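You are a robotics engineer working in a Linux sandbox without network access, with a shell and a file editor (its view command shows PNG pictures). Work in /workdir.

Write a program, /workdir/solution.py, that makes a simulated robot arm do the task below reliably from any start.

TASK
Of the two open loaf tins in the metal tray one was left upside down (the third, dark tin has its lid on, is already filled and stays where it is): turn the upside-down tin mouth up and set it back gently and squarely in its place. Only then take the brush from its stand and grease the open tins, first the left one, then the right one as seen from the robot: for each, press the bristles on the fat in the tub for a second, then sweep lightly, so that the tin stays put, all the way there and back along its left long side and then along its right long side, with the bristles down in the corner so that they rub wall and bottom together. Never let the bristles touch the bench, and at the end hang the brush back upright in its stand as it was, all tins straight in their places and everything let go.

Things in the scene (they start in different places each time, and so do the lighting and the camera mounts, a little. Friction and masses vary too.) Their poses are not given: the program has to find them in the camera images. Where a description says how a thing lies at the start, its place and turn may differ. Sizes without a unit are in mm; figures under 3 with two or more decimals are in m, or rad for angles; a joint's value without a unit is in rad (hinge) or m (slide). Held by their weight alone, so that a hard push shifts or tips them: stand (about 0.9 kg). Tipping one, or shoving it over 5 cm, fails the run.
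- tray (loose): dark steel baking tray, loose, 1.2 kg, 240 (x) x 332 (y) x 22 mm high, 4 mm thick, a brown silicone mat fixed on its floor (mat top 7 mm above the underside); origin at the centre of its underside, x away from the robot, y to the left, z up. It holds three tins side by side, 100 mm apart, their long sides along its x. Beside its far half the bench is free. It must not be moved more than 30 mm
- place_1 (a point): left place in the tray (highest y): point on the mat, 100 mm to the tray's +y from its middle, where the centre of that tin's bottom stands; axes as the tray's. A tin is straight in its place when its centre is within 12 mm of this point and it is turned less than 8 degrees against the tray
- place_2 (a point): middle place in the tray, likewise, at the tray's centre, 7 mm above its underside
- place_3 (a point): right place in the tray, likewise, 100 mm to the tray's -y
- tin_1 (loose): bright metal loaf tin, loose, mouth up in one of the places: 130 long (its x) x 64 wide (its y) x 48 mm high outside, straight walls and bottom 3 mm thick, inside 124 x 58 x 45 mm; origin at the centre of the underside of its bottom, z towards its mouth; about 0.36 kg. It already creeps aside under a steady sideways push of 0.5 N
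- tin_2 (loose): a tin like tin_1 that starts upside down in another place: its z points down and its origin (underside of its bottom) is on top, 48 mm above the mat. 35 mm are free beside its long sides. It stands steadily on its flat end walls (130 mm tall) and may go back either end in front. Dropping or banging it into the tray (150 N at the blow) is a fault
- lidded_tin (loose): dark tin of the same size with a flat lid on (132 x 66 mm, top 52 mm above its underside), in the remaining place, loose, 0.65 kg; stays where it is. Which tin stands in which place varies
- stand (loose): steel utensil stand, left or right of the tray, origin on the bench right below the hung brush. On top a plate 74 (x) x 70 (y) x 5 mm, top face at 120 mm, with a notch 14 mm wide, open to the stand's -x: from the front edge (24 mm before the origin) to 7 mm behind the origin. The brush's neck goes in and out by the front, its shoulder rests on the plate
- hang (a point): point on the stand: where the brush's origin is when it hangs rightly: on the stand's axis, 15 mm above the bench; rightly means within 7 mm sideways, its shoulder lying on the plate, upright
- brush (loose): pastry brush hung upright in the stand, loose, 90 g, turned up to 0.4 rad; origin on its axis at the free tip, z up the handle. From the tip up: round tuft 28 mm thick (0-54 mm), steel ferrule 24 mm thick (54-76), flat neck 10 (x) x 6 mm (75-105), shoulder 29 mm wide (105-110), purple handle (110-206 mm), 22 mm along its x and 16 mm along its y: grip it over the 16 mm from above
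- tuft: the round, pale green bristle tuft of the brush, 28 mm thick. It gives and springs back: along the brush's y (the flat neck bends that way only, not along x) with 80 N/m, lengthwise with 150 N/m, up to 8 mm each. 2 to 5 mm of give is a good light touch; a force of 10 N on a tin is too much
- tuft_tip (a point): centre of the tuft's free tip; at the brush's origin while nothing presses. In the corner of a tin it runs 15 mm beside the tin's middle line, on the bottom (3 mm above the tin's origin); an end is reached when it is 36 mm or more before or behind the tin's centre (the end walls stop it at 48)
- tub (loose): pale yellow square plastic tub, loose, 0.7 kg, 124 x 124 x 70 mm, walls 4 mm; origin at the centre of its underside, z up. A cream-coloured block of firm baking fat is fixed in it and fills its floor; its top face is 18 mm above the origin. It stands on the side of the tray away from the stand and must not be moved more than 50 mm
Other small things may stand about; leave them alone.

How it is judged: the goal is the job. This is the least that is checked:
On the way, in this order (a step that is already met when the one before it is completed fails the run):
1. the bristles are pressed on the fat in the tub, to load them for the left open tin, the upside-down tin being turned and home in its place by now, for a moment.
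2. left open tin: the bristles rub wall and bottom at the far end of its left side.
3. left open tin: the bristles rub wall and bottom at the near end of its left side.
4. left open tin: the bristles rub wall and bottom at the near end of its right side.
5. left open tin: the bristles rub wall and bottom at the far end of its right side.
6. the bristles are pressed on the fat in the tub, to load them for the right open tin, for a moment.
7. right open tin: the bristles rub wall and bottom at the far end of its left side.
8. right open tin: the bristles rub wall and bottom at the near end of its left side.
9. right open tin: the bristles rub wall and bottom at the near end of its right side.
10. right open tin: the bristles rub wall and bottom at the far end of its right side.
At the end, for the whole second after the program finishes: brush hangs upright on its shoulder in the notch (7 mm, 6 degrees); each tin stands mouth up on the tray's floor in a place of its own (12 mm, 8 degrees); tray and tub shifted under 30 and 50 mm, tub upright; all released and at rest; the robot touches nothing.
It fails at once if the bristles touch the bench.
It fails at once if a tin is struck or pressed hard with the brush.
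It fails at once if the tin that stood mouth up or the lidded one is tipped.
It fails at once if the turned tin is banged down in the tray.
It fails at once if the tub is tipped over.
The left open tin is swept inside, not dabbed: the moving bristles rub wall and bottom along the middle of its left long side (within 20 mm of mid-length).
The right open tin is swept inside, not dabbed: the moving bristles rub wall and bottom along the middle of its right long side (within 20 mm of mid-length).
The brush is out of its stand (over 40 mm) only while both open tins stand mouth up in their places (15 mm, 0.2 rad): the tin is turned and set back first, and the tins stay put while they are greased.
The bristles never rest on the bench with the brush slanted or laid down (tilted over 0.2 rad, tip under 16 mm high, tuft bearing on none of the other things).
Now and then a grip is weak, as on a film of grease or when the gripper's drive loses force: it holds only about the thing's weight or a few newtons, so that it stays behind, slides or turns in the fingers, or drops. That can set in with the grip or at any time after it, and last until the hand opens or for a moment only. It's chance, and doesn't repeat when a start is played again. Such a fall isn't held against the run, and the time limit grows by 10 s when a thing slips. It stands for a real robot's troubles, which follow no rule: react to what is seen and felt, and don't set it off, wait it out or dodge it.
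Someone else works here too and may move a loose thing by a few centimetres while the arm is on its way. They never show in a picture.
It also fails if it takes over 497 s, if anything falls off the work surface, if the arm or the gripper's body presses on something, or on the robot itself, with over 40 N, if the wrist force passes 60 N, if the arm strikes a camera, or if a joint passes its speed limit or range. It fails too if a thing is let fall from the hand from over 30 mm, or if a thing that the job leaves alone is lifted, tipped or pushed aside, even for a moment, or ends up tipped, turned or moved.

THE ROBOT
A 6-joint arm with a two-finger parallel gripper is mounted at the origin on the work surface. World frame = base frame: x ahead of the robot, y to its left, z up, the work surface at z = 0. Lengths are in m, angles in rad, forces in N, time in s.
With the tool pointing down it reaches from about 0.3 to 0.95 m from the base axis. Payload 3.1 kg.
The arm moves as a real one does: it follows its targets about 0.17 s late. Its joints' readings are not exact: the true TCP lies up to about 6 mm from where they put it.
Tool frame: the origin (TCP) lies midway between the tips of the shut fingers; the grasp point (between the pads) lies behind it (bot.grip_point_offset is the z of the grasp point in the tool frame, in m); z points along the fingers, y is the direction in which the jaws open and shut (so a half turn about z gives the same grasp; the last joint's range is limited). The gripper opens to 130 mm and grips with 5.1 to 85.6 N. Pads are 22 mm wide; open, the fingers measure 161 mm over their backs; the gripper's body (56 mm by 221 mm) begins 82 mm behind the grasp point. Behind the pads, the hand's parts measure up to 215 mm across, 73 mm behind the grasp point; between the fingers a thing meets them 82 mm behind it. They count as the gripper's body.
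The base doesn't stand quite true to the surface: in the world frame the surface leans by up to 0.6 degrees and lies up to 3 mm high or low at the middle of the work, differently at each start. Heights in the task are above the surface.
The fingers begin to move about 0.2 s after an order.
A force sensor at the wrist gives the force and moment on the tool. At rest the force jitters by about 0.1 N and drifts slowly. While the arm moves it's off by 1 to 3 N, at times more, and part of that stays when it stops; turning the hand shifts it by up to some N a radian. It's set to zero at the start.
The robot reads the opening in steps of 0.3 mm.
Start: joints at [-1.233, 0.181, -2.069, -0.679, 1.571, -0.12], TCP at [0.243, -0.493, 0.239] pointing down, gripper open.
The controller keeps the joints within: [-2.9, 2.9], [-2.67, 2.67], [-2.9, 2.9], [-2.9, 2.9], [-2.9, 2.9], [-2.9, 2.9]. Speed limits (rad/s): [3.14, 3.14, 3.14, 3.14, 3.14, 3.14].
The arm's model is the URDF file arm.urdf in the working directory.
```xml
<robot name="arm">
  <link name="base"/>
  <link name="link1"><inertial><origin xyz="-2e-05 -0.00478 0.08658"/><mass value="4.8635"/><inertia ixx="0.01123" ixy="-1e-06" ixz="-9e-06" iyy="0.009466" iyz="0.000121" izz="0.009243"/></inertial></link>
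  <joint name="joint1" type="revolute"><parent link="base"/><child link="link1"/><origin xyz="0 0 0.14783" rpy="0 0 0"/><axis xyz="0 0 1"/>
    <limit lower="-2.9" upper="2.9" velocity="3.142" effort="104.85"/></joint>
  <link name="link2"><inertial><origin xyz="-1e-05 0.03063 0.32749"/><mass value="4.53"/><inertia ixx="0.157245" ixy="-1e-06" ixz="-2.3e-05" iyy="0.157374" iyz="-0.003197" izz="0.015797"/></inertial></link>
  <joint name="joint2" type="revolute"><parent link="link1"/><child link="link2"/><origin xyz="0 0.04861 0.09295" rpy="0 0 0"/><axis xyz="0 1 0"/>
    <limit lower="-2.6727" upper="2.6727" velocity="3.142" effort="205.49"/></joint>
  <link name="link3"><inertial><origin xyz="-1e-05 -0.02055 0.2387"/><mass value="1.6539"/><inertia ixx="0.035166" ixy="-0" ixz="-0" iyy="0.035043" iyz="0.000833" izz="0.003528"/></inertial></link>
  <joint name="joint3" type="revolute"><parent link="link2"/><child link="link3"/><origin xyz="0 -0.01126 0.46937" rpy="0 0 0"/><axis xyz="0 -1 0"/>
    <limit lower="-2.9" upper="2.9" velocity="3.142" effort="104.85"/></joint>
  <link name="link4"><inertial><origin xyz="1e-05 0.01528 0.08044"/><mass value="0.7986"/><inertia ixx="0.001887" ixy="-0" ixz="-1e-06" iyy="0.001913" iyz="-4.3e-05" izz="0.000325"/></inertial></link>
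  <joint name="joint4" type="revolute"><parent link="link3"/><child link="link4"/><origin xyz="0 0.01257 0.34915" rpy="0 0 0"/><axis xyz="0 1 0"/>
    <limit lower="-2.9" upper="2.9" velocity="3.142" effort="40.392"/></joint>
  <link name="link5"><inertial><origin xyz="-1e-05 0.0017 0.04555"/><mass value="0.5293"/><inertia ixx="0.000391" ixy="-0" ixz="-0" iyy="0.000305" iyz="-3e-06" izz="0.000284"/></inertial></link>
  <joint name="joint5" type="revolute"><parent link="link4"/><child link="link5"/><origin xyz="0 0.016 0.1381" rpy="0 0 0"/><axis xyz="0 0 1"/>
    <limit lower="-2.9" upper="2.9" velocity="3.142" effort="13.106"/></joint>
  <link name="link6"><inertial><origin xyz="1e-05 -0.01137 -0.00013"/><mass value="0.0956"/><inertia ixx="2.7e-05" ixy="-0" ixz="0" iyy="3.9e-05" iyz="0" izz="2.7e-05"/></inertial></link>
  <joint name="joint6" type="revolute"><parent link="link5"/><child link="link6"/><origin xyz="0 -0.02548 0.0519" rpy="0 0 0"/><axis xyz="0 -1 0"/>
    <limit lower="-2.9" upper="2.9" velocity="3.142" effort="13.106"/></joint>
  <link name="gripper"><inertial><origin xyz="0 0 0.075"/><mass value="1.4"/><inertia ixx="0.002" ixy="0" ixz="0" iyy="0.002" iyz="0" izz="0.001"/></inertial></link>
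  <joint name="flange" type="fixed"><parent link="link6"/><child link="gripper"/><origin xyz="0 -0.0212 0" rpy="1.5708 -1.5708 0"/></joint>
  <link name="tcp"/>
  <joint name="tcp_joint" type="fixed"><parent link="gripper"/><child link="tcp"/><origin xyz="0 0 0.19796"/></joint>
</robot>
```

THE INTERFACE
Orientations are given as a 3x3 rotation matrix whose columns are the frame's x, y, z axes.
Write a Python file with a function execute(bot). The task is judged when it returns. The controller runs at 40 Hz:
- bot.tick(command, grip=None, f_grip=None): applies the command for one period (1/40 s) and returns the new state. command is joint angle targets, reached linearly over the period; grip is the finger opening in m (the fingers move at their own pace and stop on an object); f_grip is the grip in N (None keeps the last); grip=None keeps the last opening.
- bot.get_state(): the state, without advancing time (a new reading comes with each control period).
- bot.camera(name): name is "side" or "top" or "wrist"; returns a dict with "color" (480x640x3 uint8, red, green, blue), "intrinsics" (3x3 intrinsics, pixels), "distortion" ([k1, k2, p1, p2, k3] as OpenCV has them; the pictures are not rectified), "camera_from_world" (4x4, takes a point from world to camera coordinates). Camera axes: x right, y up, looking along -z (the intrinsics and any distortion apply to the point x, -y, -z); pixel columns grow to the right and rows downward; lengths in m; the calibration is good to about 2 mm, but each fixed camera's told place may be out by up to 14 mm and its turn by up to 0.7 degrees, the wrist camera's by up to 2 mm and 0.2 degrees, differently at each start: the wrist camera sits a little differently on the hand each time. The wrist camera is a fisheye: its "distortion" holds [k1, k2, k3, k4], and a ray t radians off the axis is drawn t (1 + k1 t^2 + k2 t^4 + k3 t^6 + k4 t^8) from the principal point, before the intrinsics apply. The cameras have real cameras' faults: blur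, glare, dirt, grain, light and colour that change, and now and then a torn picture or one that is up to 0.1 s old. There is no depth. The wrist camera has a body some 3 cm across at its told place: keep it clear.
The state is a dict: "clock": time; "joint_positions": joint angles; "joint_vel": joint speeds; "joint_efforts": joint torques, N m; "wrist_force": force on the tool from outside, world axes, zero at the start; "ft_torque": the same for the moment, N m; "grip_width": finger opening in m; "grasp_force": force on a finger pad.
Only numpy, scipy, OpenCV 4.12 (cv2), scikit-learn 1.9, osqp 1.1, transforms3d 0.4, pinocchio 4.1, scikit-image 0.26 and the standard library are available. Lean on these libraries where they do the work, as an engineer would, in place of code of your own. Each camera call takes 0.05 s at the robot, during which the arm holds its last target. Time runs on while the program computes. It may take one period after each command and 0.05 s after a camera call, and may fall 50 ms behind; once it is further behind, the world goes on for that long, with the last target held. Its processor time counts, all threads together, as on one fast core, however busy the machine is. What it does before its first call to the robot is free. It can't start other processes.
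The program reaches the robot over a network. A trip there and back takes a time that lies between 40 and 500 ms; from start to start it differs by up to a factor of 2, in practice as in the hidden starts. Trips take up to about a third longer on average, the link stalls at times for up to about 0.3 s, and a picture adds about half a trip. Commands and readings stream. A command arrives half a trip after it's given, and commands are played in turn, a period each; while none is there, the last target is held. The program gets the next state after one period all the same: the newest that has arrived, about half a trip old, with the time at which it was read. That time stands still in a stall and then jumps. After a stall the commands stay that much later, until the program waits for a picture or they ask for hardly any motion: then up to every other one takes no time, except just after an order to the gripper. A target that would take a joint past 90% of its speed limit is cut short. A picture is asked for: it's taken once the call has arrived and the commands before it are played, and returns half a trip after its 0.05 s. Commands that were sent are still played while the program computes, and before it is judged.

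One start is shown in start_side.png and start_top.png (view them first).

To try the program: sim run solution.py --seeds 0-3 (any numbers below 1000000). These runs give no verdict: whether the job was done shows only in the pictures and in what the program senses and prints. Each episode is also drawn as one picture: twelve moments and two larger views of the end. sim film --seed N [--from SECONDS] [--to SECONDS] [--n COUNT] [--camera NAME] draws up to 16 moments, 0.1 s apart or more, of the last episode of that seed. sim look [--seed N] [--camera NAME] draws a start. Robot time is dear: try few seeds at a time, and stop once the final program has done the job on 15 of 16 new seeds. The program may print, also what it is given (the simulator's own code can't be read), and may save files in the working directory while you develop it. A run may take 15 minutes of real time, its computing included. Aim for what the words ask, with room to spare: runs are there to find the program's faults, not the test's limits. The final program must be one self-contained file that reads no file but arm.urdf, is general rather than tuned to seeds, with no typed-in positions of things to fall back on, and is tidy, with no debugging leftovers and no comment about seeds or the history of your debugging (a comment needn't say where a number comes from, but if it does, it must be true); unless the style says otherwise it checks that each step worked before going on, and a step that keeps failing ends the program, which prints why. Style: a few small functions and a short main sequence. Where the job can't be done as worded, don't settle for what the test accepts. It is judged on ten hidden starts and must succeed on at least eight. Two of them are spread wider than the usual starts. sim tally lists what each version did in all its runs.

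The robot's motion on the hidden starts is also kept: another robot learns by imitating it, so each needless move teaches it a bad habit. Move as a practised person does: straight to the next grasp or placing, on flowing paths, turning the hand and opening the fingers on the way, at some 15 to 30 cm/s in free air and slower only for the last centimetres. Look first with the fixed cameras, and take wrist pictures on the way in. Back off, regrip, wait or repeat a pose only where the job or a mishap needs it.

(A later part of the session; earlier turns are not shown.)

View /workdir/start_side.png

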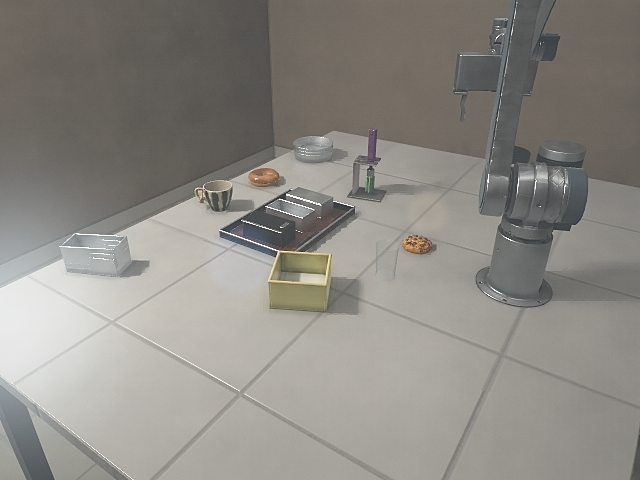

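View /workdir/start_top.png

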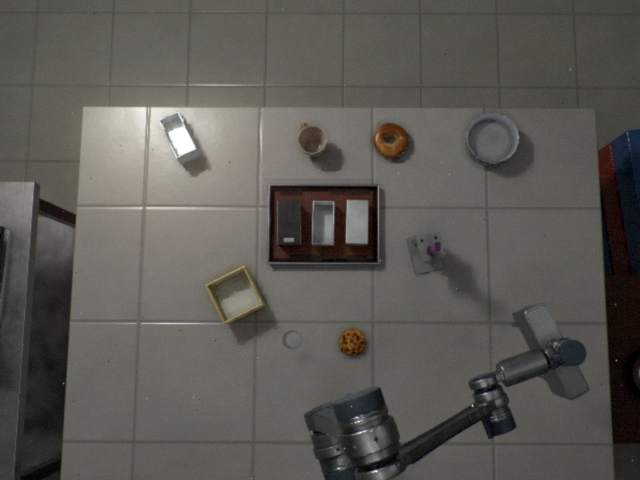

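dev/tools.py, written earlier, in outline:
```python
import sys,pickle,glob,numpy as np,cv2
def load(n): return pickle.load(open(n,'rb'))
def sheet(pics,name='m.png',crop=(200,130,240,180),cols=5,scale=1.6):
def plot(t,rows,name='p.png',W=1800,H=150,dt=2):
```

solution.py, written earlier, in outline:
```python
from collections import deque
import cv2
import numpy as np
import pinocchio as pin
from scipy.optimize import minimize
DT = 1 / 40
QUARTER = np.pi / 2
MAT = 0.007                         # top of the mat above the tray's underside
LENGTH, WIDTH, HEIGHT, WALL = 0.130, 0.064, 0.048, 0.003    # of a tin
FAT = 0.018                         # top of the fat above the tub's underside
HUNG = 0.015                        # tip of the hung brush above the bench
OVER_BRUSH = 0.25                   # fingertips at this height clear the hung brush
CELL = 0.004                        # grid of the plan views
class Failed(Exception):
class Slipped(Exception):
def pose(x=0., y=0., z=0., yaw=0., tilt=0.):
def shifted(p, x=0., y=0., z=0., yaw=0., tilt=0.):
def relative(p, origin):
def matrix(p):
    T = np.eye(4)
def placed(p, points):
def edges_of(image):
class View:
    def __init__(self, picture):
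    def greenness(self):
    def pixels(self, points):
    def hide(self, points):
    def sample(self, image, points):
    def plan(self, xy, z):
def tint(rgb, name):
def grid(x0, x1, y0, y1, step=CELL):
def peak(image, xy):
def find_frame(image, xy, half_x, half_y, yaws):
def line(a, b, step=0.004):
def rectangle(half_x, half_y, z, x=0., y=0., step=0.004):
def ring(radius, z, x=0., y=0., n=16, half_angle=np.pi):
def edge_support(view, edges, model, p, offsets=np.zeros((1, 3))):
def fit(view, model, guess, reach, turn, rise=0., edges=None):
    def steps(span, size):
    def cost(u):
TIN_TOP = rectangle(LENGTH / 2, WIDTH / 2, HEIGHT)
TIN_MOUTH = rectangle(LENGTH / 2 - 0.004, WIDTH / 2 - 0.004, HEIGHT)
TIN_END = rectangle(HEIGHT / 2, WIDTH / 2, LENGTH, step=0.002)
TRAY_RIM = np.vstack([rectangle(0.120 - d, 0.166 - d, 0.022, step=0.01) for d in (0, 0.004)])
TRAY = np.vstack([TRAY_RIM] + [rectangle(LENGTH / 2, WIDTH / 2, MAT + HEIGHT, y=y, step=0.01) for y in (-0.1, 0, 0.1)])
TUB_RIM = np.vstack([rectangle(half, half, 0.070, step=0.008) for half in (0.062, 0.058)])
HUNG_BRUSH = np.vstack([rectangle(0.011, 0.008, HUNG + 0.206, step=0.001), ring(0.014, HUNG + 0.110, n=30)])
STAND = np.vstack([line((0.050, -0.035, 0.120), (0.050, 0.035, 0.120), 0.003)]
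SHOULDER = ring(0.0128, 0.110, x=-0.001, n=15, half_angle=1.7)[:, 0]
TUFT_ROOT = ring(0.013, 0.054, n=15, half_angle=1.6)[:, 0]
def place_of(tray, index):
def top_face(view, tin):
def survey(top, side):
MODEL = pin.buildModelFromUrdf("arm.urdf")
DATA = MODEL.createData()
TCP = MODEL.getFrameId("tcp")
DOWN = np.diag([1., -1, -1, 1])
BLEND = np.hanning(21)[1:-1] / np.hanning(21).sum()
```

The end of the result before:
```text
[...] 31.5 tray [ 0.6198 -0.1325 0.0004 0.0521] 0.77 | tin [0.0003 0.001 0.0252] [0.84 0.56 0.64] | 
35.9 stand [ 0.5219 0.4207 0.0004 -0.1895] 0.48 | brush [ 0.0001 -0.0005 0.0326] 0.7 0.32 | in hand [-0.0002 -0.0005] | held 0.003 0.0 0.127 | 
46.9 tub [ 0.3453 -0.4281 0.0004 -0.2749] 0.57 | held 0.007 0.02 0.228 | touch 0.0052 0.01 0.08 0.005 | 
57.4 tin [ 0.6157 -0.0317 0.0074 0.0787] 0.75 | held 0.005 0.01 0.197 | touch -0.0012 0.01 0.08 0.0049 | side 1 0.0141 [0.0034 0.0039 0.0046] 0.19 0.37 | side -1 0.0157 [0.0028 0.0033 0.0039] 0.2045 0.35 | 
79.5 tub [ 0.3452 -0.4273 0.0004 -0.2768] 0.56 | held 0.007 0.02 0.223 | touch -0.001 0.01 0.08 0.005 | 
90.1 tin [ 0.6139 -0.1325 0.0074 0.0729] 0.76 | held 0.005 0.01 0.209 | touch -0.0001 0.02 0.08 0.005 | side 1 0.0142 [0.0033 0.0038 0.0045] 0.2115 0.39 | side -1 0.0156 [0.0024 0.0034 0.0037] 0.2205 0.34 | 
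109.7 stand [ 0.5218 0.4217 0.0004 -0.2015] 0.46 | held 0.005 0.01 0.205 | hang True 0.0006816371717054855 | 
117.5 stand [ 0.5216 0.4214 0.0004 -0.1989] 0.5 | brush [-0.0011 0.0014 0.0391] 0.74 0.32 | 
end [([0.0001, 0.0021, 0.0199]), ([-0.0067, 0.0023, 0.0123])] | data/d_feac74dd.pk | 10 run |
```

```bash
cd /workdir; cat > dev/t16.py <<'E'
import sys; sys.path[:0]=['dev','.']
from tools import *
from solution import *
R=[]
for n,idx in (('d_fea0baa0',None),('d_feaa5dd5',None)):
    log,pics=load(f'data/{n}.pk'); T=[]
    for nm,p,i,who in pics:
        if nm=='wrist' and log[i-1][2]['grip_width']<.02:
            im=p['color'][220:295,292:346,::-1]; T.append(cv2.resize(np.clip(im*(170/np.percentile(im,80)),0,255).astype(np.uint8),None,fx=4.5,fy=4.5,interpolation=cv2.INTER_CUBIC))
    R.append(np.hstack(T[:7]))
cv2.imwrite('m.png',np.vstack(R))
E
python3 dev/t16.py; sim film --seed 20 --from 97 --to 108 --n 8 --camera side
```

View /workdir/m.png

```text
picture: /workdir/pics/part_0_20.png
```

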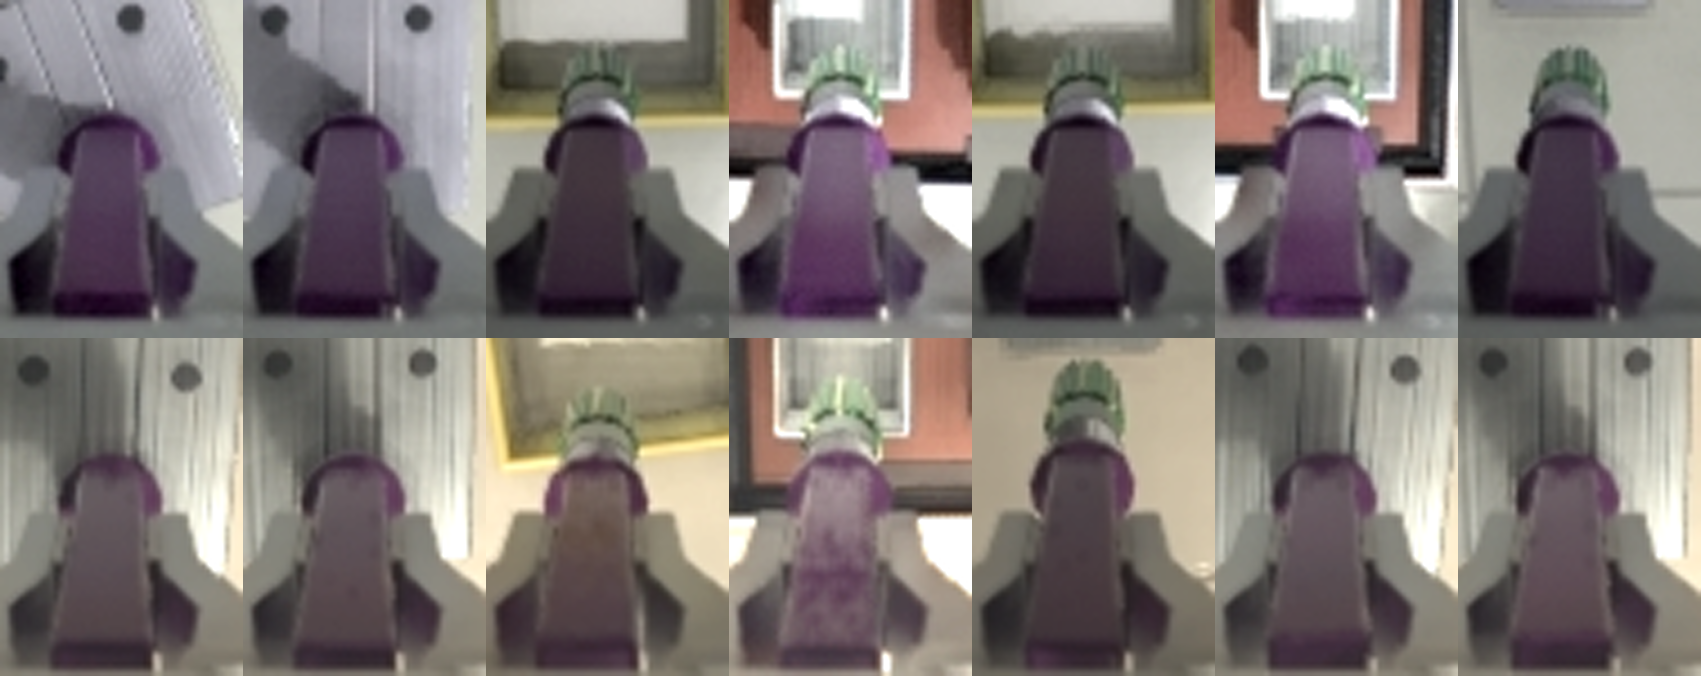

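```bash
cd /workdir; cat > dev/t17.py <<'E'
import sys; sys.path[:0]=['dev','.']
from tools import *
from solution import *
G=cv2.GaussianBlur
def maps(v,mode):
    g=v.greenness(); 
    if mode==0: s=G(g,(0,0),.7)-G(g,(0,0),3); return -s,s
    g=g-np.median(g[100:270:4,150:490:4])
    a,b=np.maximum(-g,0),np.maximum(g,0)
    if mode==1: return [G(x,(0,0),.7)-G(x,(0,0),3) for x in (a,b)]
    if mode==2: return G(a,(0,0),.7)-G(a,(0,0),3),G(b,(0,0),.7)
    if mode==3: return G(a,(0,0),.7)-G(a,(0,0),2),G(b,(0,0),.7)-G(b,(0,0),3)
sl=np.arange(-.02,.06,.001); pt=np.arange(-.3,.3,.01)
for mode in (0,1,2,3):
  out={0:[],1:[]};names=[]
  for n in sorted(glob.glob('data/[a-z]_*')):
    log,pics=load(n); ref=None
    for nm,p,i,who in pics:
        if nm=='wrist' and log[i-1][2]['grip_width']<.02:
            v=View(p); a,b=maps(v,mode)
            if ref is None or '__init__' in who:
                ref=v; h=hand_pose(log[i-1][0]); O=box(*[np.arange(-.005,.0051,.00025)]*2,[0])
                off=O[ref.sample(a,placed(h,SHOULDER-[0,0,.14]+O[:,None])).mean(1).argmax()]; continue
            if 'take_brush' in who: continue
            T=[]
            for t in pt:
                q=pose(*placed(h,off+[0,0,.0115]),h[3],t)
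                f=lambda im,M: ref.sample(im,placed(q,M-[0,0,.1515]-sl[:,None,None]*[0,0,1])).mean(1)
                T.append(f(a,SHOULDER)+f(b,TUFT_ROOT))
            T=np.array(T); names.append(n[5:15])
            for k in out:
                U=T/T.max()-k*(1.5*abs(sl)[None]+.3*abs(pt)[:,None]); i,j=np.unravel_index(U.argmax(),T.shape); out[k].append((sl[j],pt[i]))
  for k,o in out.items():
    o=np.array(o); print(mode,k,len(o),o.mean(0),o.std(0),[(names[i][-5:],*o[i].round(3).tolist()) for i in range(len(o)) if abs(o[i,0])>.0065 or abs(o[i,1])>.025][:12])
E
python3 dev/t17.py
```

```text
0 0 113 [0.0026 0.0059] [0.0033 0.0139] [('05113', 0.009, 0.02), ('05113', 0.012, 0.02), ('05113', 0.007, 0.01), ('8b6b6', 0.007, 0.02), ('8b6b6', 0.007, 0.02), ('0baa0', 0.023, 0.09), ('3af02', 0.007, 0.02), ('3af02', 0.007, 0.02), ('915cc', 0.008, 0.02), ('a5dd5', 0.0, -0.03), ('a5dd5', 0.004, -0.07), ('c74dd', 0.007, 0.02)]
0 1 113 [0.0017 0.0023] [0.0022 0.0098] [('05113', 0.007, 0.01), ('05113', 0.012, 0.02), ('05113', 0.007, 0.01), ('a5dd5', 0.0, -0.03), ('a5dd5', 0.004, -0.07)]
1 0 113 [ 0.0005 -0.0044] [0.0022 0.0101] [('05113', 0.007, 0.01), ('05113', 0.01, 0.01), ('05113', 0.007, 0.01), ('a5dd5', 0.0, -0.03), ('a5dd5', 0.004, -0.07)]
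1 1 113 [ 0.0006 -0.0038] [0.0018 0.0091] [('05113', 0.007, 0.01), ('05113', 0.009, 0.01), ('a5dd5', 0.0, -0.03), ('a5dd5', 0.004, -0.07)]
2 0 113 [-0.     -0.0091] [0.0022 0.0109] [('05113', 0.008, 0.0), ('6a08e', -0.004, -0.03), ('6a08e', -0.003, -0.03), ('915cc', -0.003, -0.03), ('a5dd5', 0.0, -0.03), ('a5dd5', 0.003, -0.08)]
2 1 113 [ 0.0002 -0.0079] [0.0017 0.0098] [('05113', 0.008, 0.0), ('a5dd5', 0.0, -0.03), ('a5dd5', 0.003, -0.08)]
3 0 113 [ 0.0006 -0.0042] [0.0023 0.0102] [('05113', 0.007, 0.01), ('05113', 0.01, 0.01), ('a5dd5', 0.0, -0.03), ('a5dd5', 0.005, -0.07)]
3 1 113 [ 0.0006 -0.0041] [0.0019 0.009 ] [('05113', 0.007, 0.01), ('05113', 0.01, 0.01), ('a5dd5', 0.0, -0.03), ('a5dd5', 0.004, -0.07)]
```

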